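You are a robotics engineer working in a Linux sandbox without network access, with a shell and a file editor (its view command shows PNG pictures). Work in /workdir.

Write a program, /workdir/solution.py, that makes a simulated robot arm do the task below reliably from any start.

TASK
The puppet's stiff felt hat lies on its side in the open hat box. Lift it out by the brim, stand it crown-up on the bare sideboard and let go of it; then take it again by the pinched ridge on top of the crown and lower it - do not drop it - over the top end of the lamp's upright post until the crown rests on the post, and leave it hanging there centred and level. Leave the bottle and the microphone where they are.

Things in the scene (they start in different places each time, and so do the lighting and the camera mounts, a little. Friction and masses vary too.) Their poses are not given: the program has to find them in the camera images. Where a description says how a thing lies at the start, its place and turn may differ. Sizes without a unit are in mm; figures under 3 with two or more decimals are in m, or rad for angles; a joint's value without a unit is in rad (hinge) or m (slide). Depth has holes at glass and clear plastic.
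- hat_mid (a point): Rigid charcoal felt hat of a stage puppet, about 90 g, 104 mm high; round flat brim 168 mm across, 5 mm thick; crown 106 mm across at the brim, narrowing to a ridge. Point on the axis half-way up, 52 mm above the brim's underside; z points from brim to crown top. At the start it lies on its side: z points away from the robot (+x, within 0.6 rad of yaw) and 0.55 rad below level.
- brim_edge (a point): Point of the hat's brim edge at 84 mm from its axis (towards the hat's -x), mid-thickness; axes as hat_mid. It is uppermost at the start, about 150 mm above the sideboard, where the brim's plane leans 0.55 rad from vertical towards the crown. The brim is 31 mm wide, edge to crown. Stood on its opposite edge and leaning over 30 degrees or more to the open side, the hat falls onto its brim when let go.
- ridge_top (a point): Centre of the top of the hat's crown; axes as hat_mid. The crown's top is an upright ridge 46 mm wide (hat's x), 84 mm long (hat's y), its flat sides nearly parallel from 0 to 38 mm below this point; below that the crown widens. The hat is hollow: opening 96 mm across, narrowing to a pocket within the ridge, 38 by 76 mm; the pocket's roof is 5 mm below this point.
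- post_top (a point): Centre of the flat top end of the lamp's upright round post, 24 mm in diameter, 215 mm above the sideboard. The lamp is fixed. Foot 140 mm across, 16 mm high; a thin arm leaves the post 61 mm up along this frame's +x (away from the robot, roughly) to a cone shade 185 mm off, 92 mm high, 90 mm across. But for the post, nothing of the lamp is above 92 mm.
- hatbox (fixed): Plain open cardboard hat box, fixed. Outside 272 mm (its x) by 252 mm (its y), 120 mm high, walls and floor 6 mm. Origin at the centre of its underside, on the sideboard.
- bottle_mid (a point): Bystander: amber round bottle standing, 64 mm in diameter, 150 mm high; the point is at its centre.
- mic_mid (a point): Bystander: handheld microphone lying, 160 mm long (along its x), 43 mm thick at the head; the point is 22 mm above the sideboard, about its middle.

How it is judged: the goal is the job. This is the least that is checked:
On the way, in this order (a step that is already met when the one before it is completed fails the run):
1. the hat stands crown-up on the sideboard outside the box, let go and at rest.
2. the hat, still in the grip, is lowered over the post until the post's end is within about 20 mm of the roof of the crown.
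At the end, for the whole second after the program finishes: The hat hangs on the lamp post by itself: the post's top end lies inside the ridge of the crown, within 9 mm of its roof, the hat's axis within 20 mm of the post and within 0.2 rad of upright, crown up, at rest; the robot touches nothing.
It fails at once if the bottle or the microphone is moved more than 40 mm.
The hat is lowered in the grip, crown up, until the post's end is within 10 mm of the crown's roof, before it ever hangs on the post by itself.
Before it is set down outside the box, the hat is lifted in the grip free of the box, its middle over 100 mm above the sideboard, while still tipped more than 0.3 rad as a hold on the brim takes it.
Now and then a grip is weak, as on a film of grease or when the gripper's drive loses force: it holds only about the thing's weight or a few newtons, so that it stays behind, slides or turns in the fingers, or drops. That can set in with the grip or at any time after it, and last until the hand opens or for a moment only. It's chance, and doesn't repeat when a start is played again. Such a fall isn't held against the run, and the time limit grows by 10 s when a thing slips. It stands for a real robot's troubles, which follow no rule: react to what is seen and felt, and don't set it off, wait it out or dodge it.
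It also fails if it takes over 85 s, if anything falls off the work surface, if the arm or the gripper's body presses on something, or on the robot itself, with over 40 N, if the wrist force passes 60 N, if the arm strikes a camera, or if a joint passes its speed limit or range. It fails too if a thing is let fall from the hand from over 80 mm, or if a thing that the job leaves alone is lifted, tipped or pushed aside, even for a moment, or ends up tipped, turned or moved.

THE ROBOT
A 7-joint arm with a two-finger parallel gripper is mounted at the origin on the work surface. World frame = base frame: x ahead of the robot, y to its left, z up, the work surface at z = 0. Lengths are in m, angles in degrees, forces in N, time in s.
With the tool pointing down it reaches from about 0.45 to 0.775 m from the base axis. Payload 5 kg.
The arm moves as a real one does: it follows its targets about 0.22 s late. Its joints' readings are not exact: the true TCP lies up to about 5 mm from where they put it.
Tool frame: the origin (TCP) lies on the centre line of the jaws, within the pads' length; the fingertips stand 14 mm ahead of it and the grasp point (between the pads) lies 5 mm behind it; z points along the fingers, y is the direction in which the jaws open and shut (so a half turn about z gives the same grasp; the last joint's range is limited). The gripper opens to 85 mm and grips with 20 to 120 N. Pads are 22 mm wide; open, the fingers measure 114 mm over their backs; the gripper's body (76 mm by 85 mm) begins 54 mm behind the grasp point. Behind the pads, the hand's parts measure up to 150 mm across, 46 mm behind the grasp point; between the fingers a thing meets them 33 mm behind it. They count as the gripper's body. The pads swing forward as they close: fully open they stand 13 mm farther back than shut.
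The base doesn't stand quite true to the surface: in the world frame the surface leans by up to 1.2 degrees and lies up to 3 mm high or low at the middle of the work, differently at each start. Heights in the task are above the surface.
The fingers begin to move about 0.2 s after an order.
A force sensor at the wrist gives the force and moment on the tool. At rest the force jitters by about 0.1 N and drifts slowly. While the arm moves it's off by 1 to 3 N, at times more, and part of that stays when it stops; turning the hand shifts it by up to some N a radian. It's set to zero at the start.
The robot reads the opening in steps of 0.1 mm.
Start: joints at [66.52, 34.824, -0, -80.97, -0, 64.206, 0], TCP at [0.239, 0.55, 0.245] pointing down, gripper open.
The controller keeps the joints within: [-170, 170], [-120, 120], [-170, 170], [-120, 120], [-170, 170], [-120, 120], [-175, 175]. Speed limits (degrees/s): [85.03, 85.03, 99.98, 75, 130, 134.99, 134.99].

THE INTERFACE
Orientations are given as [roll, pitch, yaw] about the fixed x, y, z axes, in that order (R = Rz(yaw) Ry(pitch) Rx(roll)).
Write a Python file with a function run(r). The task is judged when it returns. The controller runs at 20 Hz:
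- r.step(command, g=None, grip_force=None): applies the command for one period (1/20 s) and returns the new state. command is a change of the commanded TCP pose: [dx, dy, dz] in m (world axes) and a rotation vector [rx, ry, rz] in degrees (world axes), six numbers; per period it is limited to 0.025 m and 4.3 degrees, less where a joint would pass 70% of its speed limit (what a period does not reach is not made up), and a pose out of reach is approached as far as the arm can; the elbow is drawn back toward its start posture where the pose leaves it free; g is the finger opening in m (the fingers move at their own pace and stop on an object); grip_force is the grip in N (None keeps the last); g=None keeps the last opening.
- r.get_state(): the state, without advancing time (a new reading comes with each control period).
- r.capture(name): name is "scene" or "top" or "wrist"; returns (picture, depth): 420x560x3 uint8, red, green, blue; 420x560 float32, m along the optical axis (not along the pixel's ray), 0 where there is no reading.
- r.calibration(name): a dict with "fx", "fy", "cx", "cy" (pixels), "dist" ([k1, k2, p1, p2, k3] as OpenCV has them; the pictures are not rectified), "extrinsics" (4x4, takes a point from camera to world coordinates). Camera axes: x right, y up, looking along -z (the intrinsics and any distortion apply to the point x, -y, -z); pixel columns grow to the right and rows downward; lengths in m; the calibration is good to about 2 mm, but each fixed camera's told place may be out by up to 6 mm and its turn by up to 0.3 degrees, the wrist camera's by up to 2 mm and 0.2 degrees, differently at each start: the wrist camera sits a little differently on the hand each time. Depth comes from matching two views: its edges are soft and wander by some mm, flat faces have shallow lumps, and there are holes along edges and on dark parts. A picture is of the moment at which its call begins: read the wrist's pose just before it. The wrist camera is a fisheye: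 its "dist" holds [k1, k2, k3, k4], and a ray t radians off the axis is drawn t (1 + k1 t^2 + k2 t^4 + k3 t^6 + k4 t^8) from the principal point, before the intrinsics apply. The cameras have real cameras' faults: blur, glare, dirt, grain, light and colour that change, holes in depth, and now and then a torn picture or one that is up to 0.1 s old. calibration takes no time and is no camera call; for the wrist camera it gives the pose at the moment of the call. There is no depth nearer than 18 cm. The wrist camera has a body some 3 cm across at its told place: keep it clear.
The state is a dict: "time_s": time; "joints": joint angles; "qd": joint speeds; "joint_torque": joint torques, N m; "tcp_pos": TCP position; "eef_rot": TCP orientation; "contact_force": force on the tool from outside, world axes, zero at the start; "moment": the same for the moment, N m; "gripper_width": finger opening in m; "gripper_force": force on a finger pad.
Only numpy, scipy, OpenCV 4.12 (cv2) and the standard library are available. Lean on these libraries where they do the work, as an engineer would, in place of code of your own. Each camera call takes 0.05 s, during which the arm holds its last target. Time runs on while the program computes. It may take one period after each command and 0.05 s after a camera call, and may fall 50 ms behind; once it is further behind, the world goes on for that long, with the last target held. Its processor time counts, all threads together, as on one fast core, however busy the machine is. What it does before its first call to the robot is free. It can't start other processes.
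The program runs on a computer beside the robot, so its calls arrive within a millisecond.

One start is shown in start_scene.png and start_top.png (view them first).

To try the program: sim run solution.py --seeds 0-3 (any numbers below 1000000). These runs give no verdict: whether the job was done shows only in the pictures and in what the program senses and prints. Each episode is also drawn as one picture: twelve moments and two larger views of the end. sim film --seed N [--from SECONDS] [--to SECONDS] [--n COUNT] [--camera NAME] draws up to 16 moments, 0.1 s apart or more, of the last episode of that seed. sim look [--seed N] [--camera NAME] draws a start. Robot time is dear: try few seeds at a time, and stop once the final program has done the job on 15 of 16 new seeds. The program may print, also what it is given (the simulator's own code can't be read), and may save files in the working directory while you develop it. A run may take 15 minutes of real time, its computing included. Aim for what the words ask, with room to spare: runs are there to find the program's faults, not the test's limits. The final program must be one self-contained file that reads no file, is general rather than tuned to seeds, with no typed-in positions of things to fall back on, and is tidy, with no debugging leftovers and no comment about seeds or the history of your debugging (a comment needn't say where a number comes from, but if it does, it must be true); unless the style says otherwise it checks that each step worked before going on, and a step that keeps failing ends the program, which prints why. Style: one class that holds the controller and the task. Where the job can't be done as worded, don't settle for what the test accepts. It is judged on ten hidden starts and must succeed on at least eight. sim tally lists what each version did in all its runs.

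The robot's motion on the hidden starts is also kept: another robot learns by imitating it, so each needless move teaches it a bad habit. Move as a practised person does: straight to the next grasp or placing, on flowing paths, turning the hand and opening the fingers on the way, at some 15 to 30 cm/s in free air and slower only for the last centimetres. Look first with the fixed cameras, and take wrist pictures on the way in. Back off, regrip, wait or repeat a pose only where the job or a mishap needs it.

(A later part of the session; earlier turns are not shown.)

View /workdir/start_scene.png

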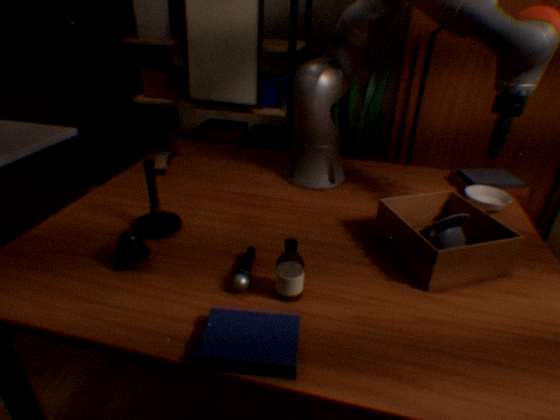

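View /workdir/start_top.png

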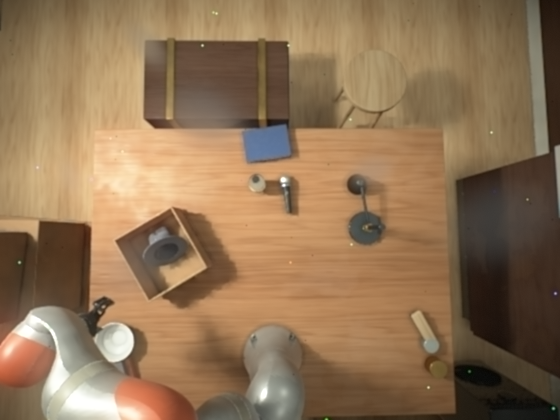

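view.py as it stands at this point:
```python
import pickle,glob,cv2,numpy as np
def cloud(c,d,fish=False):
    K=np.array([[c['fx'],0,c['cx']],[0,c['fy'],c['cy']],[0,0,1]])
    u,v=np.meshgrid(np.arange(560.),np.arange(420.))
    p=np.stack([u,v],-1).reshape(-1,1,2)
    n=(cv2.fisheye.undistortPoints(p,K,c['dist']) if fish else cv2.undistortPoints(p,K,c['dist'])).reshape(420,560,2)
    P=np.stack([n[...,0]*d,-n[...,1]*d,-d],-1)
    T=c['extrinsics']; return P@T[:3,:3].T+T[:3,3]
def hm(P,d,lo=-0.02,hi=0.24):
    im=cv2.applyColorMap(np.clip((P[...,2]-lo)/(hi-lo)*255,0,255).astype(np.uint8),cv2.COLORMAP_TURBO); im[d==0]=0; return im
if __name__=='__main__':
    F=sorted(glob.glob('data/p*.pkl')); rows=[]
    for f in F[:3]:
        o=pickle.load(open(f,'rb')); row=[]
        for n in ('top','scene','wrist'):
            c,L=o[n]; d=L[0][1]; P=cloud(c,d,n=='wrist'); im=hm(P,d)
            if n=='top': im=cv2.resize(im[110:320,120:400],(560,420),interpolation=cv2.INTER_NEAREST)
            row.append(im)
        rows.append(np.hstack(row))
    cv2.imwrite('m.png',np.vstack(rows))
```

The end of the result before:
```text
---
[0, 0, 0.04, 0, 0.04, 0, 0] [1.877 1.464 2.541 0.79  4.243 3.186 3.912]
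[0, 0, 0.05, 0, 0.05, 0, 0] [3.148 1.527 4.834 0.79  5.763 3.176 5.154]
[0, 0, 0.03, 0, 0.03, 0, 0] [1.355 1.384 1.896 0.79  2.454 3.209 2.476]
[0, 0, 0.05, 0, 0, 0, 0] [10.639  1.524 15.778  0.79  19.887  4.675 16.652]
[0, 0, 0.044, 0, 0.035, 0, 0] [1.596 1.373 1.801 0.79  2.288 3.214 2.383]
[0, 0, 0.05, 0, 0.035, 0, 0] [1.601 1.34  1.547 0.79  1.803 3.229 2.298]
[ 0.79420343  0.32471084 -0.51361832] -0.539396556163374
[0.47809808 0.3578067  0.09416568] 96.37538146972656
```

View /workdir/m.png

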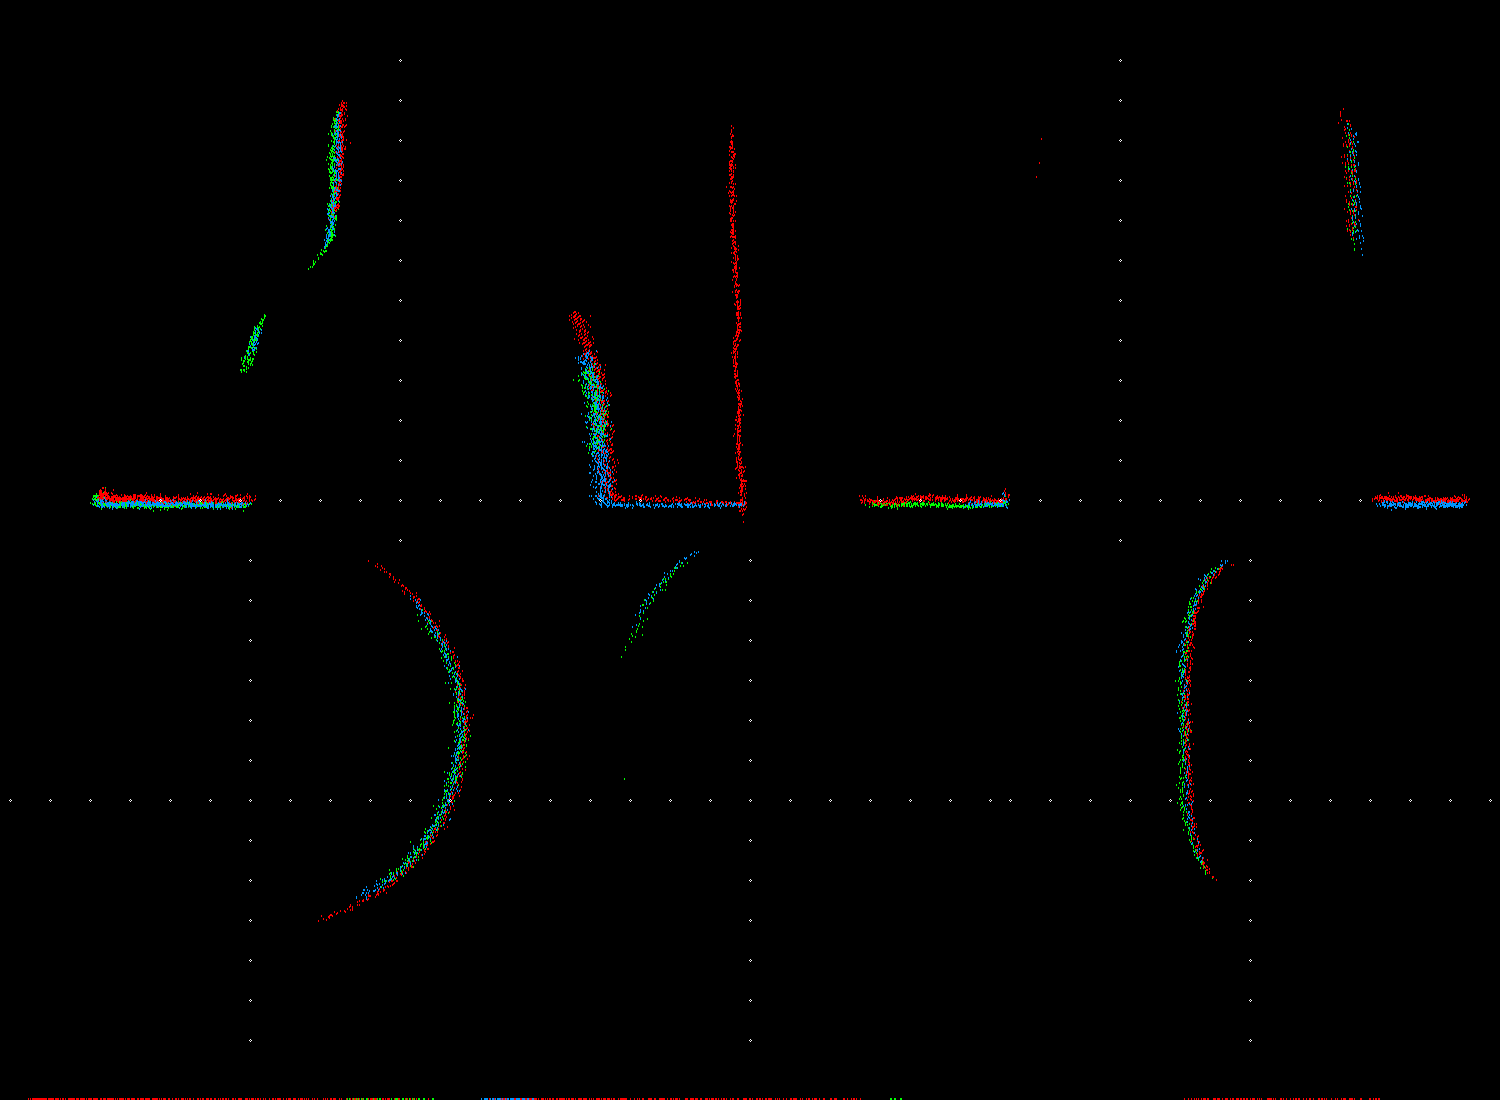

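```bash
cd /workdir; cat > solution.py <<'E'
"""Take the hat out of its box by the brim, stand it up, and hang it on the lamp post.

All poses are 4x4 matrices in the table frame: the robot's base frame, levelled so that the
sideboard is z = 0.  Lengths are in metres and angles in radians unless said otherwise.
"""
from collections import namedtuple
from itertools import product

import cv2
import numpy as np
from scipy.interpolate import BSpline
from scipy.optimize import least_squares
from scipy.spatial import cKDTree
from scipy.spatial.transform import Rotation

UP = np.array([0.0, 0.0, 1.0])

# The things.  The hat's frame lies at the centre of the brim's underside, z towards the crown.
BRIM_RADIUS, BRIM_THICKNESS, HAT_HEIGHT, ROOF_HEIGHT, RIDGE_WIDTH = 0.084, 0.005, 0.104, 0.099, 0.046
POST_RADIUS, POST_HEIGHT, FOOT_RADIUS, FOOT_HEIGHT = 0.012, 0.215, 0.070, 0.016
BOX_HALF, BOX_HEIGHT, BOX_WALL = np.array([0.136, 0.126]), 0.120, 0.006
# Sections of the crown in mm: height, half width, half length, superellipse exponent.
CROWN_OUTSIDE = [(5, 53, 53, 2), (30, 49, 50, 2), (48, 41, 47, 2.2), (58, 31, 45, 3),
                 (66, 24, 44, 3.5), (104, 22.5, 42, 4)]
CROWN_INSIDE = [(0, 48, 48, 2), (28, 45, 46, 2), (45, 38, 43, 2.2), (55, 27, 41, 3),
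                (64, 20, 39, 3.5), (99, 19, 38, 4)]

# The arm: each joint's axis, the link that follows it, and how the controller draws the elbow back.
JOINT_AXES = np.array([(0, 0, 1), (0, 1, 0), (0, 0, 1), (0, -1, 0), (0, 0, 1), (0, 1, 0), (0, 0, 1)], float)
LINKS = (0.36, 0.0, 0.42, 0.0, 0.40, 0.0, 0.286)
JOINT_RANGE = np.radians([165, 115, 165, 116, 165, 112, 168])
JOINT_SPEED = 0.47 * np.radians([85, 85, 100, 75, 130, 135, 135])
ELBOW_PULL = np.array([0, 0, 0.05, 0, 0.042, 0, 0])
REACH = (0.46, 0.72)
# Spheres (x, y, z, radius) that cover the hand, camera and wrist, and the hat.
HAND_SPHERES = np.array([(0, 0.048, -0.005, 0.014), (0, -0.048, -0.005, 0.014), (0, 0, 0.002, 0.012),
                         (0, 0.05, -0.055, 0.026), (0, -0.05, -0.055, 0.026), (0, 0, -0.095, 0.05),
                         (0, 0, -0.145, 0.055), (0.07, 0, -0.128, 0.028), (0, 0, -0.2, 0.062),
                         (0, 0, -0.286, 0.09)])
HAT_SPHERES = np.array([(0.08 * np.cos(a), 0.08 * np.sin(a), 0.003, 0.004) for a in np.arange(20) * np.pi / 10]
                       + [(0, 0, 0.05, 0.048), (0, 0.021, 0.083, 0.026), (0, -0.021, 0.083, 0.026)])

# Motion and grips.
PERIOD = 0.05
CRUISE, ACCELERATION, CREEP = 0.28, 0.7, 0.018
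TURN_LEVER = 0.28            # path length that one radian of turn counts for
MARGIN = 0.022               # wanted clearance in free air
OPEN, BRIM_OPENING = 0.085, 0.042
BRIM_GRIP_RADIUS, RIDGE_GRIP_DEPTH = 0.076, 0.020   # the TCP: from the hat's axis, below the ridge's top
BRIM_FORCE, RIDGE_FORCE = 50.0, 35.0
TOUCH_FORCE, BUMP_FORCE = 2.5, 14.0
MAX_MISHAPS, TIME_LIMIT = 6, 80.0

# The map of what stands on the sideboard: its cells, and the heights it is sliced at.
CELL, MAP_CORNER, MAP_SHAPE = 0.005, np.array([-0.2, -0.9]), (260, 360)
LAYERS = np.array([0.006, 0.018, 0.032, 0.048, 0.07, 0.097, 0.121, 0.158, 0.217, 0.45])
DEPTH_TOLERANCE = {"top": 0.009, "scene": 0.008, "wrist": 0.004}

View = namedtuple("View", "name lens camera depth points")
Model = namedtuple("Model", "points normals")
Path = namedtuple("Path", "poses left joints shortfall")


class Mishap(Exception):
    """A step did not work; the hat has to be looked for and taken again."""


class Failure(Exception):
    """The job cannot be carried on."""


def unit(v):
    return v / np.linalg.norm(v, axis=-1, keepdims=True)


def rot(vector):
    return cv2.Rodrigues(np.asarray(vector, float))[0]


def rotvec(matrix):
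    return cv2.Rodrigues(np.ascontiguousarray(matrix))[0].ravel()


def pose(rotation, position):
    result = np.eye(4)
    result[:3, :3], result[:3, 3] = rotation, position
    return result


def moved(frame, offset):
    return pose(frame[:3, :3], frame[:3, 3] + offset)


def apply(frame, points):
    return np.asarray(points) @ frame[:3, :3].T + frame[:3, 3]


def tool_pose(jaws, fingers, position):
    return pose(np.column_stack([np.cross(jaws, fingers), jaws, fingers]), position)


def swing(a, b):
    """The least rotation that takes unit vector a to unit vector b."""
    axis = np.cross(a, b)
    return rot(axis / np.sinc(np.arctan2(np.linalg.norm(axis), a @ b) / np.pi))


def azimuth(v):
    return np.arctan2(v[1], v[0])


def wrap(angle):
    return (angle + np.pi) % (2 * np.pi) - np.pi


def tilt(hat):
    return np.arccos(np.clip(hat[2, 2], -1, 1))


def thin(points, count):
    return points[np.linspace(0, len(points) - 1, min(count, len(points))).astype(int)]


class HatTask:
    def __init__(self, robot):
        self.hat_model, self.post_model = self.build_hat(), self.build_post()
        self.robot = robot
        self.state = robot.get_state()
        self.rest_joints = np.radians(self.state["joints"])
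        self.table = np.eye(4)        # table frame to base frame
        self.mounts, self.rays = {}, {}
        self.target = None            # the commanded tool pose
        self.aim = None               # the end of the running path, as last corrected
        self.floor = 0.0              # the sideboard's height as the wrist camera finds it
        self.box = self.post = self.hat = self.distances = self.bare = None
        self.held = None              # the hat's pose in the tool frame while it is gripped
        self.grip_width = None
        self.way_out = np.zeros(3)    # the straight move that frees the open fingers
        self.lowered = False          # the hat was let go while resting on the post

    # ------------------------------------------------------------------ the job

    def run(self):
        try:
            self.survey()
            for _ in range(MAX_MISHAPS):
                try:
                    while not (self.lowered and self.hangs_well()):
                        self.next_step()
                    self.say("done: the hat hangs on the post")
                    return
                except Mishap as mishap:
                    self.say(f"mishap: {mishap}")
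                    self.recover()
            raise Failure("too many mishaps")
        except Failure as failure:
            self.say(f"giving up: {failure}")

    def say(self, text):
        print(f"[{self.state['time_s']:5.1f} s] {text}")

    def next_step(self):
        """Do what the way the hat lies calls for."""
        self.lowered = False
        if tilt(self.hat) > 0.85:
            self.stand_up(*self.take_by_brim())
        else:
            self.take_by_ridge()
            if self.stands() or self.on_post():
                self.hang()
            else:
                self.put_down()

    def stands(self):
        return tilt(self.hat) < 0.1 and abs(self.hat[2, 3] - self.floor) < 0.012 \
            and self.box_distance(self.hat[:3, 3]) > 0

    def on_post(self):
        x, y, z = apply(np.linalg.inv(self.hat), self.post)
        return np.hypot(x, y) < 0.05 and 0.03 < z < HAT_HEIGHT + 0.01

    def hangs_well(self):
        x, y, z = apply(np.linalg.inv(self.hat), self.post)
        return np.hypot(x, y) < 0.013 and abs(z - ROOF_HEIGHT) < 0.007 and tilt(self.hat) < 0.12

    def take_by_brim(self):
        """Pinch the top of the brim; returns where and how the hat is then to be stood up."""
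        path, placing = self.plan_brim_grasp()
        self.reach_for_hat(path, self.brim_grasp, BRIM_OPENING, (0.24, 0.045))
        self.close(BRIM_THICKNESS, BRIM_FORCE)
        self.say("holding the brim")
        return placing

    def stand_up(self, spot, heading, lean):
        """Set the hat on the far edge of its brim, leaning well over, and ease it down flat."""
        def goal():
            return self.leaning_pose(self.held, spot, heading, lean)

        def watch(left):
            if 0.06 < left < 0.3 and len(looks) < 2 and self.state["time_s"] > max(looks, default=0) + 0.4:
                looks.append(self.state["time_s"])
                self.check_held(self.wrist_view())
                self.aim = goal()

        looks = []
        path = self.plan_carry(self.target, self.joints(), goal(), self.held, slow=0.02)
        self.lower_to_touch(path, watch, 0.015, "the sideboard")
        self.release(OPEN, 0.5)
        self.way_out = -0.05 * self.target[:3, 2]
        self.hat[:3, :3] = swing(self.hat[:3, 2], UP) @ self.hat[:3, :3]
        self.hat[:3, 3] = [*spot, self.floor]
        self.say("let the hat go on the sideboard")

    def take_by_ridge(self):
        options = [self.plan_reach(self.ridge_grasp(self.hat, tool_pose(side * self.hat[:3, 0], -self.hat[:3, 2], 0)))
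                   for side in (1, -1)]
        path = self.quickest(options, "the ridge")
        self.reach_for_hat(path, self.ridge_grasp, OPEN, (0.17, 0.05))
        self.close(RIDGE_WIDTH, RIDGE_FORCE)
        self.say("holding the ridge")

    def put_down(self):
        """Stand a hat that is held by the ridge on a bare spot."""
        for spot in self.free_spots()[:20]:
            goal = self.upright_pose(self.target, [*spot, self.floor], 0.0)
            path = self.plan_carry(self.target, self.joints(), goal, self.held, slow=0.02)
            if path and path.shortfall == 0:
                break
        else:
            raise Failure("no bare spot to stand the hat on")
        self.lower_to_touch(path, lambda left: None, 0.015, "the sideboard")
        self.release(OPEN, 0.4)
        self.way_out = 0.1 * UP
        self.follow(self.plan_line(moved(self.target, self.way_out)))
        self.way_out = np.zeros(3)
        self.confirm_hat()

    def hang(self):
        """Carry the hat over the post, sighting the post on the way, and lower it until it rests."""
        def watch(left):
            away = np.linalg.norm((self.tool()[:3, 3] - self.post)[:2])
            if 0.1 < away < 0.26 and self.tool()[2, 3] > 0.2 and self.picture_due():
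                view = self.wrist_view()
                self.check_held(view)
                self.sight_post(view, sightings)
                self.aim = self.upright_pose(self.aim, self.post, ROOF_HEIGHT)

        sightings = []
        path = self.plan_hang()
        self.lower_to_touch(path, watch, 0.012, "the post")
        self.lowered = True
        self.release(OPEN, 0.3)
        self.say("let the hat go on the post")
        self.follow(self.plan_line(moved(self.target, 0.09 * UP)))
        self.way_out = np.zeros(3)
        self.confirm_hat()

    def recover(self):
        raise Failure("no recovery yet")

    # ------------------------------------------------------------------ grasping and placing

    def brim_grasp(self, hat, like):
        """The tool pose, turned as nearly as may be like `like`, that pinches the brim."""
        axis = hat[:3, 2]
        fingers = unit(like[:3, 2] - axis * (like[:3, 2] @ axis))
        position = apply(hat, [0, 0, BRIM_THICKNESS / 2]) - BRIM_GRIP_RADIUS * fingers
        return tool_pose(axis * np.sign(axis @ like[:3, 1]), fingers, position)

    def ridge_grasp(self, hat, like):
        jaws = hat[:3, 0] * np.sign(hat[:3, 0] @ like[:3, 1])
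        return tool_pose(jaws, -hat[:3, 2], apply(hat, [0, 0, HAT_HEIGHT - RIDGE_GRIP_DEPTH]))

    def leaning_pose(self, held, spot, heading, lean):
        """The tool pose at which a hat held by the brim touches down so as to fall flat on `spot`."""
        ahead = np.array([np.cos(heading), np.sin(heading), 0.0])
        jaws = np.sign(held[1, 2]) * (ahead * np.cos(lean) + UP * np.sin(lean))
        tool = tool_pose(jaws, ahead * np.sin(lean) - UP * np.cos(lean), 0)
        hat = tool @ held
        edge = hat[:3, 3] + BRIM_RADIUS * unit(hat[:3, 2] * hat[2, 2] - UP)
        return moved(tool, np.array([*spot, self.floor]) + BRIM_RADIUS * ahead - edge)

    def upright_pose(self, like, point, height):
        """The tool pose that holds the hat level, with its axis at `height` on `point`."""
        tool = pose(swing((like @ self.held)[:3, 2], UP) @ like[:3, :3], 0)
        return moved(tool, point - apply(tool @ self.held, [0, 0, height]))

    def reach_for_hat(self, path, grasp, opening, window):
        """Follow the path in, correcting its end from the wrist pictures taken within `window`."""
        def look():
            hat = self.track_hat(self.wrist_view(), self.hat)
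            if hat is not None:
                sightings.append(hat)
            agreed = self.consensus(sightings)
            if agreed is not None:
                self.hat, self.aim = agreed, grasp(agreed, self.aim)
            return agreed is not None

        def watch(left):
            nonlocal sure
            if left < window[1] and not sure:
                sure = any(look() for _ in range(5))
                if not sure:
                    raise Mishap("the hat is not at rest where it was expected")
            elif window[1] < left < window[0] and self.picture_due():
                sure = look()

        sightings, sure = [], False
        self.follow(path, watch, opening)
        self.way_out = -0.06 * self.target[:3, 2]
        self.arrive()

    def close(self, width, force):
        self.command(self.target, 0.0, force)
        for _ in range(30):
            before = self.state["gripper_width"]
            self.command(self.target)
            if self.state["gripper_force"] > 0.5 * force and before - self.state["gripper_width"] < 0.0004:
                break
        self.grip_width = self.state["gripper_width"]
        if abs(self.grip_width - width) > 0.0035:
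            raise Mishap(f"the fingers closed to {self.grip_width * 1000:.0f} mm, not on the hat")
        self.held = np.linalg.inv(self.target) @ self.hat

    def release(self, opening, duration):
        self.hat, self.held = self.tool() @ self.held, None
        for _ in range(round(duration / PERIOD)):
            self.command(self.target, opening)

    def check_held(self, view):
        """Measure how the hat sits in the fingers."""
        tool = view.camera @ np.linalg.inv(self.mounts["wrist"])
        hat = self.track_hat(view, tool @ self.held)
        if hat is not None:
            self.held = np.linalg.inv(tool) @ hat

    def lower_to_touch(self, path, watch, overrun, what):
        """Follow the path, and creep on below its end, until the hat is felt to touch."""
        def feel(left):
            watch(left)
            forces.append(self.force())
            if left < 0.05 and forces[-1][2] - np.median(forces[-10:], axis=0)[2] > TOUCH_FORCE:
                return True

        forces = []
        if not self.follow(path, feel):
            for _ in range(round(overrun / CREEP / PERIOD)):
                self.command(moved(self.target, -CREEP * PERIOD * UP))
                if feel(0.0):
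                    break
            else:
                raise Mishap(f"did not feel {what}")
        self.command(moved(self.target, (self.tool()[2, 3] - self.target[2, 3] + 0.0005) * UP))

    # ------------------------------------------------------------------ moving

    def tool(self):
        turn = Rotation.from_euler("xyz", self.state["eef_rot"], degrees=True).as_matrix()
        return np.linalg.inv(self.table) @ pose(turn, self.state["tcp_pos"])

    def joints(self):
        return np.radians(self.state["joints"])

    def force(self):
        return self.state["contact_force"] @ self.table[:3, :3]

    def command(self, target, opening=None, grip_force=None):
        """Spend one period on the way to `target`, minding the clock and the grip."""
        level = self.table[:3, :3]
        shift = level @ (target[:3, 3] - self.target[:3, 3])
        turn = level @ rotvec(target[:3, :3] @ self.target[:3, :3].T)
        self.state = self.robot.step(np.r_[shift, np.degrees(turn)], opening, grip_force)
        self.target = target
        if self.state["time_s"] > TIME_LIMIT:
            raise Failure("out of time")
        if self.held is not None and self.state["gripper_width"] < self.grip_width - 0.003:
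            raise Mishap("the hat has slipped from the fingers")

    def follow(self, path, watch=None, opening=None):
        """Run along a path, easing over to `self.aim` as that is corrected.

        `watch` gets the length still to go after every period; a true answer stops the move.
        """
        end, last = path.poses[-1], len(path.poses) - 1
        self.aim = end
        offset, drift = np.zeros(6), np.zeros(6)
        usual = self.force()
        index = 0
        while True:
            wanted = np.r_[self.aim[:3, 3] - end[:3, 3], TURN_LEVER * rotvec(self.aim[:3, :3] @ end[:3, :3].T)]
            gap = np.linalg.norm(wanted - offset)
            if index == last and gap < 0.0004:
                return False
            drift += 0.6 * ((wanted - offset) * min(0.3, 0.004 / max(gap, 1e-9)) - drift)
            offset += drift
            index = min(index + 1, last)
            here = path.poses[index]
            self.command(pose(rot(offset[3:] / TURN_LEVER) @ here[:3, :3], here[:3, 3] + offset[:3]), opening)
            if watch and watch(path.left[index]):
                return True
            if np.linalg.norm(self.force() - usual) > BUMP_FORCE:
                raise Mishap("the hand met something")
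            usual += 0.05 * (self.force() - usual)

    def arrive(self):
        """Let the arm catch up with its target."""
        for _ in range(14):
            if np.linalg.norm(self.tool()[:3, 3] - self.target[:3, 3]) < 0.005:
                return
            self.command(self.target)
        raise Mishap("the arm did not reach its target")

    # ------------------------------------------------------------------ planning

    def kinematics(self, joints):
        """The tool pose, the joints' places and the Jacobian."""
        turn, place = self.table[:3, :3].T, -self.table[:3, 3] @ self.table[:3, :3]
        axes, places = np.empty((7, 3)), np.empty((7, 3))
        for i in range(7):
            axes[i], places[i] = turn @ JOINT_AXES[i], place
            turn = turn @ rot(JOINT_AXES[i] * joints[i])
            place = place + LINKS[i] * turn[:, 2]
        return pose(turn * [-1, -1, 1], place), places, np.vstack([np.cross(axes, place - places).T, axes.T])

    def rehearse(self, poses, joints):
        """The joint angles and forearm places along a row of poses; None if the arm cannot follow."""
        track, forearm = [], []
        for i, goal in enumerate(poses):
            for _ in range(4 if i == 0 else 1):
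                here, places, jacobian = self.kinematics(joints)
                error = np.r_[goal[:3, 3] - here[:3, 3], rotvec(goal[:3, :3] @ here[:3, :3].T)]
                pull = ELBOW_PULL * (self.rest_joints - joints) * (i > 0)
                damped = jacobian @ jacobian.T + 1e-5 * np.eye(6)
                joints = joints + pull + jacobian.T @ np.linalg.solve(damped, error - jacobian @ pull)
            if np.any(abs(joints) > JOINT_RANGE) or joints[3] > -0.25:
                return None
            track.append(joints)
            forearm.append([0.75 * places[5] + 0.25 * places[3], 0.45 * places[5] + 0.55 * places[3]])
        return np.array(track), np.array(forearm)

    def sphere_clearance(self, poses, spheres):
        centres = np.einsum("nij,kj->nki", poses[:, :3, :3], spheres[:, :3]) + poses[:, None, :3, 3]
        return (self.clearance(centres) - spheres[:, 3]).min(axis=1)

    def plan(self, start, joints, via, goal, held=None, zones=(), end_speed=0.0, free_ends=(0.1, 0.1)):
        """A timed, flowing path from `start` to `goal`; None if the arm cannot make it.

        `via` holds the spline's inner control points, each with the share of the turn made by then.
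        `zones` holds (length before the end, speed allowed there).  Within `free_ends` of its two
        ends the path is not asked for the full margin; `shortfall` is how far it falls short elsewhere.
        """
        control = np.array([np.r_[p, share] for p, share in [(start[:3, 3], 0), *via, (goal[:3, 3], 1)]])
        knots = np.r_[0, 0, np.linspace(0, 1, len(control) - 1), 1, 1]
        curve = BSpline(knots, control, 2)(np.linspace(0, 1, 400))

        # The turn is a yaw, whichever way round suits the last joint, and a tipping of the hand.
        sweep = wrap(azimuth(goal[:3, 3]) - azimuth(start[:3, 3]))
        yaw = wrap(azimuth(goal[:3, 0]) - azimuth(start[:3, 0]))
        yaw = min((yaw, yaw - np.copysign(2 * np.pi, yaw)),
                  key=lambda y: abs(y) + 10 * (abs(joints[6] + sweep - y) > 3.4))
        tip = rotvec(start[:3, :3].T @ rot(-yaw * UP) @ goal[:3, :3])
        steps = np.diff(curve, axis=0) * [1, 1, 1, TURN_LEVER * np.hypot(yaw, np.linalg.norm(tip))]
        along = np.r_[0, np.cumsum(np.linalg.norm(steps, axis=1) + 1e-9)]
        length = along[-1]

        def poses_at(places):
            rows = np.column_stack([np.interp(places, along, column) for column in curve.T])
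            return np.array([pose(rot(u * yaw * UP) @ start[:3, :3] @ rot(u * tip), p) for *p, u in rows])

        checks = np.linspace(0, length, int(length / 0.015) + 3)
        poses = poses_at(checks)
        rehearsal = self.rehearse(poses, joints)
        if rehearsal is None:
            return None
        track, forearm = rehearsal
        room = np.minimum(self.sphere_clearance(poses, HAND_SPHERES), self.clearance(forearm).min(axis=1) - 0.075)
        if held is not None:
            room = np.minimum(room, self.sphere_clearance(poses @ held, HAT_SPHERES))
        ease = np.clip(np.minimum(checks / free_ends[0], (length - checks) / free_ends[1]), 0, 1)
        wanted = np.where(ease < 0.5, -1.0, MARGIN * ease)
        shortfall = max(0.0, (wanted - room).max())

        joint_pace = (abs(np.gradient(track, checks, axis=0)) / JOINT_SPEED).max(axis=1)
        bend = np.linalg.norm(np.gradient(np.gradient(poses[:, :3, 3], checks, axis=0), checks, axis=0), axis=1)
        limit = 1 / np.maximum(np.maximum(joint_pace, np.sqrt(bend / (1.5 * ACCELERATION))), 1 / CRUISE)
        fine = np.linspace(0, length, int(length / 0.001) + 3)
        speed = np.interp(fine, checks, limit)
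        for before_end, allowed in zones:
            speed = np.where(length - fine < before_end, np.minimum(speed, allowed), speed)
        speed[0], speed[-1] = 0.0, end_speed
        gain = 2 * ACCELERATION * fine
        squared = np.minimum.accumulate(speed ** 2 - gain) + gain
        gain *= 0.6
        speed = np.sqrt(np.maximum(np.minimum.accumulate((squared + gain)[::-1])[::-1] - gain, 0))
        times = np.r_[0, np.cumsum(2 * np.diff(fine) / (speed[1:] + speed[:-1]))]
        places = np.interp(np.linspace(0, times[-1], int(times[-1] / PERIOD) + 2), times, fine)
        return Path(poses_at(places), length - places, track[-1], shortfall)

    def quickest(self, paths, what):
        paths = [path for path in paths if path and path.shortfall < 0.8 * MARGIN]
        if not paths:
            raise Failure(f"no clear way to {what}")
        return min(paths, key=lambda path: len(path.poses) + 4000 * path.shortfall)

    @staticmethod
    def first_clear(paths):
        """The first path that keeps the margin, or else the one that comes nearest to it."""
        best = None
        for path in paths:
            if path is None or path.shortfall == 0:
                return path or best
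            if best is None or path.shortfall < best.shortfall:
                best = path
        return best

    @staticmethod
    def around_base(a, b):
        """A control point that bows a long move from a to b round the robot's base, if it needs one."""
        sweep = wrap(azimuth(b) - azimuth(a))
        if abs(sweep) < 0.7:
            return []
        radius = max(np.hypot(*(a + b)[:2]) / 2, REACH[0] / np.cos(sweep / 4))
        angle = azimuth(a) + sweep / 2
        return [(np.array([radius * np.cos(angle), radius * np.sin(angle), (a[2] + b[2]) / 2]), 0.5)]

    def plan_line(self, goal):
        middle = (self.target[:3, 3] + goal[:3, 3]) / 2
        return self.quickest([self.plan(self.target, self.joints(), [(middle, 0.5)], goal, self.held)], "move the hand")

    def plan_reach(self, grasp):
        """A path for the empty hand: out of where it is, over, and in along the fingers."""
        if self.sphere_clearance(grasp[None], HAND_SPHERES)[0] < 0.002:
            return None
        start = self.target[:3, 3] + self.way_out
        lined_up = grasp[:3, 3] - 0.125 * grasp[:3, 2]
        top = apply(self.hat, HAT_SPHERES[:, :3])[:, 2].max() + 0.11

        def over(height):
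            a, b = start.copy(), lined_up.copy()
            a[2], b[2] = max(a[2], height), max(b[2], height)
            via = [(start, 0.0)] if self.way_out.any() else []
            via += [(a, 0.35 if np.linalg.norm(a - b) < 0.15 else 0.1)] if a[2] > start[2] + 0.01 else []
            via += self.around_base(a, b)
            via += [(b, 0.9), (lined_up, 1.0)] if b[2] > lined_up[2] + 0.04 else [(b, 1.0)]
            via += [(grasp[:3, 3] - 0.05 * grasp[:3, 2], 1.0)]
            return self.plan(self.target, self.joints(), via, grasp, zones=[(0.13, 0.17), (0.025, 0.07)])

        return self.first_clear(over(top + extra) for extra in (-0.02, 0.04, 0.1, 0.16))

    def plan_carry(self, start, joints, goal, held, slow):
        """A path for the held hat: up, over, and straight down, creeping for the last `slow` metres."""
        a, b = start[:3, 3], goal[:3, 3]

        def over(rise, above):
            high_a, high_b = a + rise * UP, b + above * UP
            via = [(a + 0.4 * rise * UP, 0.0), (high_a, 0.1), *self.around_base(high_a, high_b),
                   (high_b, 0.92), (b + 0.05 * UP, 1.0)]
            return self.plan(start, joints, via, goal, held, [(slow + 0.015, 0.08), (slow / 2, CREEP)], CREEP)

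        heights = [(0.11, 0.11), (0.19, 0.14), (0.21, 0.2), (0.25, 0.25)]
        return self.first_clear(over(*pair) for pair in heights[int(self.box_distance(a) < 0):])

    def plan_hang(self):
        """A path over the post, with the hand turned so that the wrist camera sees the post coming."""
        start = self.target[:3, 3]
        bearing = wrap(azimuth(self.post - start) - azimuth(self.target[:3, 0]))
        paths = []
        for seen_at in (np.clip(bearing, -1.3, 1.3), -np.copysign(1.3, bearing), 0.0):
            like = pose(rot((bearing - seen_at) * UP) @ self.target[:3, :3], 0)
            goal = self.upright_pose(like, self.post, ROOF_HEIGHT)
            end = goal[:3, 3]
            height = end[2] + ROOF_HEIGHT + 0.04
            back = unit((start - end) * [1, 1, 0])
            away = np.linalg.norm((start - end)[:2])
            crest = np.r_[(end + max(0.2, 0.8 * away) * back)[:2], height]
            above = np.r_[end[:2], height]
            via = [(start + 0.09 * UP, 0.1), (crest, 0.9), (above + 0.07 * back, 1.0), (above, 1.0),
                   (above - 0.04 * UP, 1.0)]
            zones = [(0.33, 0.2), (0.11, 0.14), (0.045, 0.06), (0.008, CREEP)]
            paths.append(self.plan(self.target, self.joints(), via, goal, self.held, zones, CREEP, (0.1, 0.3)))
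            if paths[-1] and paths[-1].shortfall == 0:
                break
        return self.quickest(paths, "the post")

    def free_spots(self):
        """Bare places within reach with room for the hat, the handiest first."""
        cells = np.argwhere(self.bare[::5, ::5]) * 5
        spots = MAP_CORNER + (cells + 0.5) * CELL
        room = self.distances[cells[:, 0], cells[:, 1]].min(axis=1) - BRIM_RADIUS
        radius = np.linalg.norm(spots, axis=1)
        spots = spots[(room > 0.025) & (radius > REACH[0]) & (radius < REACH[1])]
        return spots[np.argsort(self.spot_cost(spots))]

    def spot_cost(self, spots):
        room = self.distances[self.cells(spots)].min(axis=-1) - BRIM_RADIUS
        to_post = np.linalg.norm(spots - self.post[:2], axis=-1)
        return np.linalg.norm(spots - self.hat[:2, 3], axis=-1) + to_post \
            + 6 * np.maximum(0.07 - room, 0) + 2 * np.maximum(0.23 - to_post, 0)

    def placings(self, held):
        """Ways (spot, heading, lean) to stand up a hat held by the brim, with their costs, best first."""
        spots = self.free_spots()[:60]
        options, poses = [], []
        for heading, lean in product(np.radians(np.arange(-180, 180, 15)), np.radians([58, 52, 46])):
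            tools = np.repeat(self.leaning_pose(held, (0, 0), heading, lean)[None], len(spots), axis=0)
            tools[:, :2, 3] += spots
            poses.append(tools)
            options.append(np.column_stack([spots, np.tile([heading, lean], (len(spots), 1))]))
        options, poses = np.concatenate(options), np.concatenate(poses)
        wrist = poses[:, :3, 3] - LINKS[6] * poses[:, :3, 2] - LINKS[0] * UP
        stretch = np.linalg.norm(wrist, axis=1)
        usable = (stretch > 0.45) & (stretch < 0.77)
        options, poses = options[usable], poses[usable]
        room = self.sphere_clearance(poses, HAND_SPHERES[3:])
        cost = self.spot_cost(options[:, :2]) + 0.12 * abs(wrap(options[:, 2] - azimuth(self.hat[:3, 2]))) \
            - 0.5 * options[:, 3] + 6 * np.maximum(0.04 - room, 0)
        order = np.argsort(cost)
        return [(option[:2], *option[2:]) for option in options[order[room[order] > MARGIN + 0.005]]]

    def plan_brim_grasp(self):
        """Choose a hold on the brim from which the hat can also be stood up."""
        axis = self.hat[:3, 2]
        downhill = unit(axis * axis[2] - UP)
        for slant in (0.0, 0.45, -0.45, 0.9, -0.9):
            plans = []
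            for side in (1, -1):
                grasp = self.brim_grasp(self.hat, tool_pose(side * axis, rot(slant * axis) @ downhill, 0))
                reach = self.plan_reach(grasp)
                if reach is None or reach.shortfall > 0.5 * MARGIN:
                    continue
                held = np.linalg.inv(grasp) @ self.hat
                tried = []
                for rank, placing in enumerate(self.placings(held)):
                    if any(abs(placing[1] - heading) < 0.1 and np.linalg.norm(placing[0] - spot) < 0.08
                           for spot, heading, _ in tried):
                        continue
                    tried.append(placing)
                    carry = self.plan_carry(grasp, reach.joints, self.leaning_pose(held, *placing), held, 0.02)
                    if carry and carry.shortfall < 0.3 * MARGIN:
                        # The wrist camera should end up on the side that faces the post.
                        facing = carry.poses[-1][:2, 0] @ unit(self.post[:2] - placing[0])
                        plans.append((len(reach.poses) + len(carry.poses) + 0.1 * rank - 20 * facing, reach, placing))
                        break
                    if len(tried) > (3 if plans else 14):
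                        break
            if plans:
                return min(plans, key=lambda plan: plan[0])[1:]
        raise Failure("no hold on the brim from which the hat can be stood up")

    # ------------------------------------------------------------------ the map

    @staticmethod
    def cells(points):
        index = ((points[..., :2] - MAP_CORNER) / CELL).astype(int)
        return np.clip(index[..., 0], 0, MAP_SHAPE[0] - 1), np.clip(index[..., 1], 0, MAP_SHAPE[1] - 1)

    def clearance(self, points):
        """How far points are from the sideboard and all that stands on it, the hat excepted."""
        height = points[..., 2]
        above = np.maximum(height[..., None] - LAYERS, 0)
        return np.minimum(np.sqrt((self.distances[self.cells(points)] ** 2 + above ** 2).min(axis=-1)), height)

    def box_distance(self, points, box=None):
        """How far points lie outside the box's outline seen from above; negative within it."""
        x, y, yaw = self.box if box is None else box
        local = (points[..., :2] - [x, y]) @ rot(yaw * UP)[:2, :2]
        return (abs(local) - BOX_HALF).max(axis=-1)

    def count_map(self, points):
        counts = np.zeros(MAP_SHAPE, np.float32)
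        np.add.at(counts, self.cells(points), 1)
        counts[[0, -1]], counts[:, [0, -1]] = 0, 0
        return counts

    def survey(self):
        """Find the sideboard, box, post and hat, and map the rest, with the two fixed cameras."""
        views = self.level([self.view("top", 3), self.view("scene", 2)])
        self.target = self.tool()
        self.mounts["wrist"] = np.linalg.inv(self.table @ self.target) @ self.robot.calibration("wrist")["extrinsics"]
        raised = [self.off_robot(view.points[(view.points[:, 2] > 0.012) & (view.points[:, 2] < LAYERS[-1])])
                  for view in views]
        points = np.concatenate(raised)
        self.box, self.post = self.find_box(points), self.find_post(points)
        self.post = self.fit(self.post_model, pose(np.eye(3), self.post), list(zip(views, raised)),
                             (0.02, 0.015, 0.01, 0.01, 0.01), turn=False)[:3, 3]
        self.build_map(points, views[0].points)
        self.hat = self.find_hat(views, [rot(yaw * UP) @ rot([0, np.pi / 2 + 0.55, 0]) for yaw in (-0.35, 0.35)])
        if self.hat is None:
            self.hat = self.find_hat(views, self.resting_turns())
        if self.hat is None:
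            raise Failure("the hat is not to be seen")

    def level(self, views):
        """Set the table frame from the sideboard's plane, and each fixed camera true to it."""
        planes = []
        for view in views:
            x, y, z = view.points.T
            near = thin(view.points[(abs(z) < 0.035) & (x > 0.2) & (np.hypot(x, y) < 0.8)], 4000)
            if len(near) < 500:
                raise Failure(f"the {view.name} camera does not see the sideboard")
            design, flat = np.column_stack([near[:, :2], np.ones(len(near))]), slice(None)
            for band in (0.015, 0.009, 0.006, 0.006):
                plane = np.linalg.lstsq(design[flat], near[flat, 2], rcond=None)[0]
                flat = abs(design @ plane - near[:, 2]) < band
            planes.append(plane)
        *frames, self.table = [pose(swing(UP, unit(np.array([-a, -b, 1.0]))), c * UP)
                               for a, b, c in planes + [np.mean(planes, axis=0)]]
        levelled = []
        for view, frame in zip(views, frames):
            self.mounts[view.name] = np.linalg.inv(frame) @ view.camera
            levelled.append(view._replace(camera=self.mounts[view.name],
                                          points=apply(np.linalg.inv(frame), view.points)))
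        return levelled

    def find_box(self, points):
        walls = points[(points[:, 2] > 0.07) & (points[:, 2] < BOX_HEIGHT + 0.01)]
        seen = cv2.resize(cv2.dilate(np.minimum(self.count_map(walls), 1), np.ones((2, 2))), None,
                          fx=0.5, fy=0.5, interpolation=cv2.INTER_AREA)
        grid = np.moveaxis(np.mgrid[-20:21, -20:21], 0, -1) * 2 * CELL
        best = (0.0, None)
        for yaw in np.radians(np.arange(-90, 90, 5)):
            outline = np.exp(-((self.box_distance(grid, (0, 0, yaw)) + BOX_WALL / 2) / 0.008) ** 2)
            match = cv2.filter2D(seen, -1, outline / outline.sum(), borderType=cv2.BORDER_CONSTANT)
            if match.max() > best[0]:
                cell = np.array(np.unravel_index(match.argmax(), match.shape))
                best = (match.max(), [*(MAP_CORNER + (cell + 0.5) * 2 * CELL), yaw])
        if best[0] < 0.35:
            raise Failure("the box is not to be seen")
        walls = thin(walls[abs(self.box_distance(walls, best[1])) < 0.025], 800)
        return least_squares(lambda box: self.box_distance(walls, box) + BOX_WALL / 2, best[1],
                             loss="cauchy", f_scale=0.004, max_nfev=10).x

    def find_post(self, points):
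        """The post is the one column that is filled at every height up to its top, and empty above."""
        def column(low, high):
            band = points[(points[:, 2] > low) & (points[:, 2] < high)]
            return cv2.boxFilter(self.count_map(band), -1, (7, 7), normalize=False)

        score = np.sqrt(column(0.11, 0.17) * column(0.17, POST_HEIGHT + 0.01)) - column(POST_HEIGHT + 0.025, 0.3)
        if score.max() < 15:
            raise Failure("the lamp's post is not to be seen")
        cell = np.array(np.unravel_index(cv2.blur(score, (3, 3)).argmax(), MAP_SHAPE))
        return np.r_[MAP_CORNER + (cell + 0.5) * CELL, POST_HEIGHT]

    def build_map(self, raised, from_above):
        grid = MAP_CORNER + (np.moveaxis(np.indices(MAP_SHAPE), 0, -1) + 0.5) * CELL
        to_box, to_post = self.box_distance(grid), np.linalg.norm(grid - self.post[:2], axis=-1)
        others = raised[(self.box_distance(raised) > 0.015)
                        & (np.linalg.norm(raised[:, :2] - self.post[:2], axis=1) > 0.035)]
        gaps = cKDTree(others).query(others, k=6, distance_upper_bound=0.012)[0][:, -1]
        others = others[np.isfinite(gaps)]
        heights = np.zeros(MAP_SHAPE, np.float32)
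        np.maximum.at(heights, self.cells(others), others[:, 2])
        # Glass gives no depth, so a bottle is wider than the cap that is seen of it.
        disc = cv2.getStructuringElement(cv2.MORPH_ELLIPSE, (9, 9))
        heights = np.maximum(heights, cv2.dilate(heights * (heights > 0.13), disc))
        for where, height in [(to_box < 0, BOX_WALL), (abs(to_box + BOX_WALL / 2) < 0.004, BOX_HEIGHT),
                              (to_post < FOOT_RADIUS, FOOT_HEIGHT), (to_post < POST_RADIUS + 0.002, POST_HEIGHT),
                              (np.linalg.norm(grid, axis=-1) < 0.13, LAYERS[-1])]:
            heights[where] = np.maximum(heights[where], height)
        self.distances = CELL * np.dstack([
            cv2.distanceTransform((heights <= below + 1e-4).astype(np.uint8), cv2.DIST_L2, 5)
            for below in np.r_[0, LAYERS[:-1]]])
        seen = np.minimum(self.count_map(from_above[abs(from_above[:, 2]) < 0.03]), 1)
        surface = cv2.morphologyEx(seen, cv2.MORPH_CLOSE, np.ones((25, 25)))
        self.bare = (cv2.erode(surface, np.ones((25, 25))) > 0) & (self.distances[..., 0] > 0.015)

    # ------------------------------------------------------------------ seeing

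    def view(self, name, frames=1):
        """One camera's depth, averaged over `frames` pictures, as points in the table frame."""
        lens = self.robot.calibration(name)
        depths = np.array([self.robot.capture(name)[1] for _ in range(frames)])
        depth = depths.sum(axis=0) / np.maximum((depths > 0).sum(axis=0), 1).astype(np.float32)
        lens = dict(lens, matrix=np.array([[lens["fx"], 0, lens["cx"]], [0, lens["fy"], lens["cy"]], [0, 0, 1]]))
        stride = 3 if name == "wrist" else 1
        if name not in self.rays:
            pixels = np.dstack(np.meshgrid(np.arange(0.0, depth.shape[1], stride), np.arange(0.0, depth.shape[0], stride)))
            undistort = (cv2.fisheye if name == "wrist" else cv2).undistortPoints
            flat = undistort(pixels.reshape(-1, 1, 2), lens["matrix"], np.asarray(lens["dist"])).reshape(pixels.shape)
            self.rays[name] = np.dstack([flat[..., 0], -flat[..., 1], -np.ones(flat.shape[:2])])
        nearest = cv2.erode(np.where(depth > 0, depth, np.float32(9)), np.ones((3, 3)))
        # Points on a soft edge hang in the air; from straight above they do no harm.
        jump = {"top": 9.0, "scene": 0.03, "wrist": 0.01}[name]
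        good = ((depth > 0) & (depth < 1.7) & (cv2.dilate(depth, np.ones((3, 3))) - nearest < jump))[::stride, ::stride]
        camera = np.linalg.inv(self.table) @ lens["extrinsics"]
        if name != "wrist":
            camera = self.mounts.get(name, camera)
        points = apply(camera, self.rays[name][good] * depth[::stride, ::stride][good][:, None])
        return View(name, lens, camera, nearest, points)

    def wrist_view(self):
        view = self.view("wrist")
        self.last_picture = self.state["time_s"]
        return view

    def picture_due(self):
        return self.state["time_s"] > getattr(self, "last_picture", 0) + 0.17

    def off_robot(self, points):
        """The points that are not on the robot's own links."""
        tool, places, _ = self.kinematics(self.joints())
        links = np.concatenate([np.linspace(places[i], places[i + 2], 6) for i in (1, 3)] + [np.outer([0, 0.12, 0.24], UP)])
        centres = np.concatenate([links, apply(tool, HAND_SPHERES[:, :3])])
        radii = np.r_[np.full(len(links), 0.15), HAND_SPHERES[:, 3] + 0.03]
        gaps = (points ** 2).sum(axis=1)[:, None] - 2 * points @ centres.T + (centres ** 2).sum(axis=1) - radii ** 2
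        return points[gaps.min(axis=1, initial=1) > 0]

    def floor_in(self, view):
        """The height at which a wrist picture has the bare sideboard."""
        low = view.points[abs(view.points[:, 2] - self.floor) < 0.02]
        low = low[self.bare[self.cells(low)]]
        return np.median(low[:, 2]) if len(low) > 300 else self.floor

    def fit(self, model, frame, clouds, gates, turn=True, count=500):
        """Register a model to (view, points) pairs by iterated closest points, one round per gate."""
        sets = []
        for view, points in clouds:
            local = apply(np.linalg.inv(frame), points)
            eye = apply(np.linalg.inv(frame), view.camera[:3, 3])
            boxed = np.all((local > model.points.min(axis=0) - gates[0]) & (local < model.points.max(axis=0) + gates[0]), axis=1)
            facing = np.einsum("ij,ij->i", unit(eye - model.points), model.normals) > -0.05
            tree = cKDTree(model.points[facing], balanced_tree=False, compact_nodes=False)
            sets.append((thin(points[boxed], count), tree, model.normals[facing], 1 / DEPTH_TOLERANCE[view.name]))
        for gate in gates:
            hessian, gradient = np.diag([0.3] * 3 + [300.0] * 3), np.zeros(6)
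            inverse = np.linalg.inv(frame)
            for points, tree, normals, weight in sets:
                local = apply(inverse, points)
                distance, index = tree.query(local, distance_upper_bound=gate + 0.002)
                near = np.isfinite(distance)
                local, distance, index = local[near], distance[near, None], index[near]
                offset = local - tree.data[index]
                normal = np.where(distance > 0.006, offset / np.maximum(distance, 1e-9), normals[index])
                error = np.einsum("ij,ij->i", offset, normal)
                rows = np.hstack([np.cross(local, normal) * turn, normal])
                weighted = rows.T * weight / (1 + (3 * error / gate) ** 2)
                hessian += weighted @ rows
                gradient += weighted @ error
            step = np.linalg.solve(hessian, gradient)
            frame = frame @ pose(rot(step[:3]), step[3:])
        return frame

    def evidence(self, model, frame, view):
        """How many of a model's points a depth picture bears out, and how many it sees through."""
        points, normals = apply(frame, model.points[::5]), model.normals[::5] @ frame[:3, :3].T
        facing = np.einsum("ij,ij->i", unit(view.camera[:3, 3] - points), normals) > 0.25
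        local = apply(np.linalg.inv(view.camera), points[facing]) * [1, -1, -1]
        local = local[local[:, 2] > np.hypot(local[:, 0], local[:, 1])]
        if len(local) == 0:
            return 0, 0
        project = (cv2.fisheye if view.name == "wrist" else cv2).projectPoints
        pixels = project(local[:, None], np.zeros(3), np.zeros(3), view.lens["matrix"], np.asarray(view.lens["dist"]))[0]
        column, row = np.round(pixels.reshape(-1, 2)).astype(int).T
        inside = (row >= 0) & (row < view.depth.shape[0]) & (column >= 0) & (column < view.depth.shape[1])
        depth = view.depth[row[inside], column[inside]]
        beyond = (depth - local[inside, 2])[depth < 9] / DEPTH_TOLERANCE[view.name]
        return np.sum(abs(beyond + 0.3) < 1.3), np.sum(beyond > 2)

    def track_hat(self, view, guess):
        """The hat's pose in a wrist picture, starting from a guess; None if it is not borne out."""
        floor = self.floor_in(view)
        points = view.points[np.linalg.norm(view.points - apply(guess, [0, 0, 0.03]), axis=1) < 0.125]
        points = thin(points[points[:, 2] > floor + 0.008], 2500)
        points = points[self.clearance(points - floor * UP) > 0.008]
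        hat = self.fit(self.hat_model, guess, [(view, points)], (0.03, 0.025, 0.02, 0.015, 0.01, 0.008, 0.006, 0.005, 0.005))
        agree, through = self.evidence(self.hat_model, hat, view)
        self.floor += 0.5 * np.clip(floor - self.floor, -0.004, 0.004)
        return hat if agree > 40 and through < 0.12 * agree else None

    @staticmethod
    def consensus(sightings):
        """The mean of the recent sightings that agree; an old or torn picture agrees with none."""
        recent = sightings[-4:]
        marks = [apply(frame, [[0, 0, 0], [0, 0, 0.1]]) for frame in recent]
        groups = [[frame for frame, other in zip(recent, marks) if np.linalg.norm(other - mark, axis=1).max() < 0.0035]
                  for mark in reversed(marks)]
        group = max(groups, key=len, default=[])
        if len(group) < 2:
            return None
        group = np.array(group)
        return pose(Rotation.from_matrix(group[:, :3, :3]).mean().as_matrix(), group[:, :3, 3].mean(axis=0))

    def sight_post(self, view, sightings):
        """Add a wrist picture's sighting of the post; true once sightings agree on its place."""
        points = view.points[np.linalg.norm(view.points[:, :2] - self.post[:2], axis=1) < 0.06]
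        shaft = points[(points[:, 2] > 0.095) & (points[:, 2] < self.post[2] + 0.012)]
        shaft = shaft[np.linalg.norm(shaft[:, :2] - self.post[:2], axis=1) < 0.045]
        if len(shaft) >= 25:
            away = unit((self.post - view.camera[:3, 3])[:2])
            guess = np.r_[np.median(shaft[:, :2], axis=0) + 0.007 * away, self.floor_in(view) + POST_HEIGHT]
            post = self.fit(self.post_model, pose(np.eye(3), guess), [(view, shaft)],
                            (0.012, 0.008, 0.006, 0.004, 0.004, 0.004), turn=False)
            agree, through = self.evidence(self.post_model, post, view)
            if agree > 8 and through < 0.25 * agree:
                sightings.append(post)
        agreed = self.consensus(sightings)
        if agreed is not None:
            self.post = agreed[:3, 3]
        return agreed is not None

    def confirm_hat(self):
        """See with the wrist camera that the hat just let go is at rest."""
        sightings = []
        for _ in range(12):
            hat = self.track_hat(self.wrist_view(), self.hat)
            sightings += [] if hat is None else [hat]
            agreed = self.consensus(sightings[-2:])
            if agreed is not None:
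                self.hat = agreed
                return
            for _ in range(3):
                self.command(self.target)
        raise Mishap("the hat is not at rest where it was let go")

    @staticmethod
    def resting_turns():
        """Orientations to start from in a search for a hat that may lie any way."""
        ways = [(0.0, 0.0, 3, np.pi), (np.pi, 0.0, 3, np.pi), (2.1, 0.0, 8, 2 * np.pi),
                (1.95, np.pi / 2, 6, 2 * np.pi), (0.9, 0.8, 6, 2 * np.pi)]
        return [rot(yaw * UP) @ rot([0, tip, 0]) @ rot(spin * UP)
                for tip, spin, count, span in ways for yaw in np.arange(count) * span / count]

    def find_hat(self, views, turns):
        """The hat's pose from whatever the views show that is neither on the map nor the robot."""
        clouds = []
        for view in views:
            points = view.points[(view.points[:, 2] > 0.018) & (view.points[:, 2] < 0.3)]
            points = points[np.hypot(points[:, 0], points[:, 1]) < 1.0]
            clouds.append(self.off_robot(points[self.clearance(points) > 0.014]))
        voxels = np.unique(np.round(np.concatenate(clouds) / 0.01), axis=0) * 0.01
        if len(voxels) < 40:
            return None
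        tree = cKDTree(voxels)
        seeds = thin(voxels, 200)
        centre = seeds[tree.query_ball_point(seeds, 0.08, return_length=True).argmax()]
        for _ in range(2):
            centre = voxels[tree.query_ball_point(centre, 0.1)].mean(axis=0)
        clouds = [(view, points[np.linalg.norm(points - centre, axis=1) < 0.12]) for view, points in zip(views, clouds)]
        coarse = Model(self.hat_model.points[::5], self.hat_model.normals[::5])
        tree = cKDTree(self.hat_model.points)
        sample = np.concatenate([thin(points, 150) for _, points in clouds])

        def score(hat):
            explained = np.mean(tree.query(apply(np.linalg.inv(hat), sample))[0] < 0.007)
            agree, through = np.sum([self.evidence(self.hat_model, hat, view) for view in views], axis=0)
            sunk = max(0.0, -apply(hat, coarse.points)[:, 2].min() - 0.008)
            return explained - through / (agree + through + 1) - 20 * sunk

        hats = [self.fit(coarse, pose(turn, centre - turn @ [0, 0, 0.04] - 0.015 * UP), clouds,
                         (0.08, 0.06, 0.05, 0.04, 0.03, 0.025, 0.02, 0.015), count=120) for turn in turns]
        hats = [self.fit(self.hat_model, hat, clouds, (0.02, 0.015, 0.012, 0.01, 0.01, 0.01, 0.008, 0.008), count=300)
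                for hat in sorted(hats, key=score)[-min(4, len(hats) // 2):]]
        hat = max(hats, key=score)
        return hat if score(hat) > 0.45 else None

    # ------------------------------------------------------------------ shapes

    @staticmethod
    def build_wall(sections, outward):
        """Points and normals of a wall through superellipse sections given in mm."""
        sections = np.array(sections, float)
        levels = np.linspace(sections[0, 0], sections[-1, 0], max(2, int(np.ptp(sections[:, 0]) / 2.8)))
        z, a, b, power = (np.interp(levels, sections[:, 0], column)[:, None] for column in sections.T)
        angle = np.linspace(0, 2 * np.pi, int(1.7 * max(a.max(), 20)), endpoint=False)
        radius = (abs(np.cos(angle) / a) ** power + abs(np.sin(angle) / b) ** power) ** (-1 / power)
        points = np.dstack([radius * np.cos(angle), radius * np.sin(angle), z + 0 * angle]) / 1000
        normals = unit(np.cross(np.roll(points, -1, 1) - np.roll(points, 1, 1), np.gradient(points, axis=0)))
        return points.reshape(-1, 3), outward * normals.reshape(-1, 3)

    @staticmethod
    def build_face(section, hole, upward):
        """Points and normals of the flat face within a section, less a round hole; in mm."""
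        z, a, b, power = section
        x, y = np.mgrid[-90:90:3.3, -90:90:3.3].reshape(2, -1)
        keep = (abs(x / a) ** power + abs(y / b) ** power < 1) & (np.hypot(x, y) >= hole)
        points = np.column_stack([x[keep], y[keep], np.full(keep.sum(), z)]) / 1000
        return points, np.tile(upward * UP, (len(points), 1))

    @staticmethod
    def join(parts):
        """One model of all parts, shuffled so that every n-th point makes an even sample."""
        points, normals = map(np.concatenate, zip(*parts))
        order = np.random.default_rng(0).permutation(len(points))
        return Model(points[order], normals[order])

    def build_hat(self):
        under, over = [(z * 1000, BRIM_RADIUS * 1000, BRIM_RADIUS * 1000, 2) for z in (0, BRIM_THICKNESS)]
        return self.join([self.build_wall(CROWN_OUTSIDE, 1), self.build_wall(CROWN_INSIDE, -1),
                          self.build_wall([under, over], 1), self.build_face(under, CROWN_INSIDE[0][1], -1),
                          self.build_face(over, CROWN_OUTSIDE[0][1], 1), self.build_face(CROWN_OUTSIDE[-1], 0, 1),
                          self.build_face(CROWN_INSIDE[-1], 0, -1)])

    def build_post(self):
        """The post above the lamp's arm, with its origin at the centre of its top."""
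        low, top = [(z, POST_RADIUS * 1000, POST_RADIUS * 1000, 2) for z in (-130, 0)]
        return self.join([self.build_wall([low, top], 1), self.build_face(top, 0, 1)])


def run(r):
    HatTask(r).run()
E
cat > off.py <<'E'
import pickle,glob,time,sys,numpy as np,cv2
import solution as S
np.set_printoptions(precision=3,suppress=True,linewidth=200)
class Fake:
    def __init__(s,o): s.o=o; s.k={}
    def get_state(s): return s.o['state']
    def calibration(s,n): return s.o[n][0]
    def capture(s,n): s.k[n]=s.k.get(n,-1)+1; L=s.o[n][1]; return L[s.k[n]%len(L)]
ims=[]
for f in sorted(glob.glob('data/p*.pkl')):
    T=S.HatTask(Fake(pickle.load(open(f,'rb'))))
    t=time.process_time(); T.survey(); t1=time.process_time()
    path,pl=T.plan_brim_grasp(); t2=time.process_time()
    held=np.linalg.inv(path.poses[-1])@T.hat
    c=T.plan_carry(path.poses[-1],path.joints,T.leaning_pose(held,*pl),held,.02)
    print(f'{t1-t:.2f} {t2-t1:.2f} box',T.box,'post',T.post,'hat',T.hat[:3,3],T.hat[:3,2],'\n   ',pl[0],np.degrees(pl[1:]),len(path.poses),len(c.poses),round(c.shortfall,4),np.degrees(path.joints).round(),np.degrees(c.joints).round(),c.poses[:,2,3].max().round(3))
    h=sum((T.distances[...,k]==0)*25 for k in range(10)).astype(np.uint8); im=cv2.applyColorMap(h,cv2.COLORMAP_TURBO); im[T.bare]=(70,70,70)
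    for P,col in ((path.poses[:,:3,3],(255,255,255)),(c.poses[:,:3,3],(0,255,255)),(S.apply(T.hat,S.HAT_SPHERES[:,:3]),(255,0,255)),(S.apply(c.poses[-1]@held,S.HAT_SPHERES[:,:3]),(255,0,255)),(S.apply(c.poses[-1],S.HAND_SPHERES[:,:3]),(0,0,255))):
        im[T.cells(P)]=col
    ims.append(cv2.resize(im[::-1,::-1],None,fx=2,fy=2,interpolation=0))
cv2.imwrite('m.png',np.vstack([np.hstack(ims[i:i+2]) for i in (0,2,4)]))
E
OMP_NUM_THREADS=1 OPENBLAS_NUM_THREADS=1 python3 off.py
```

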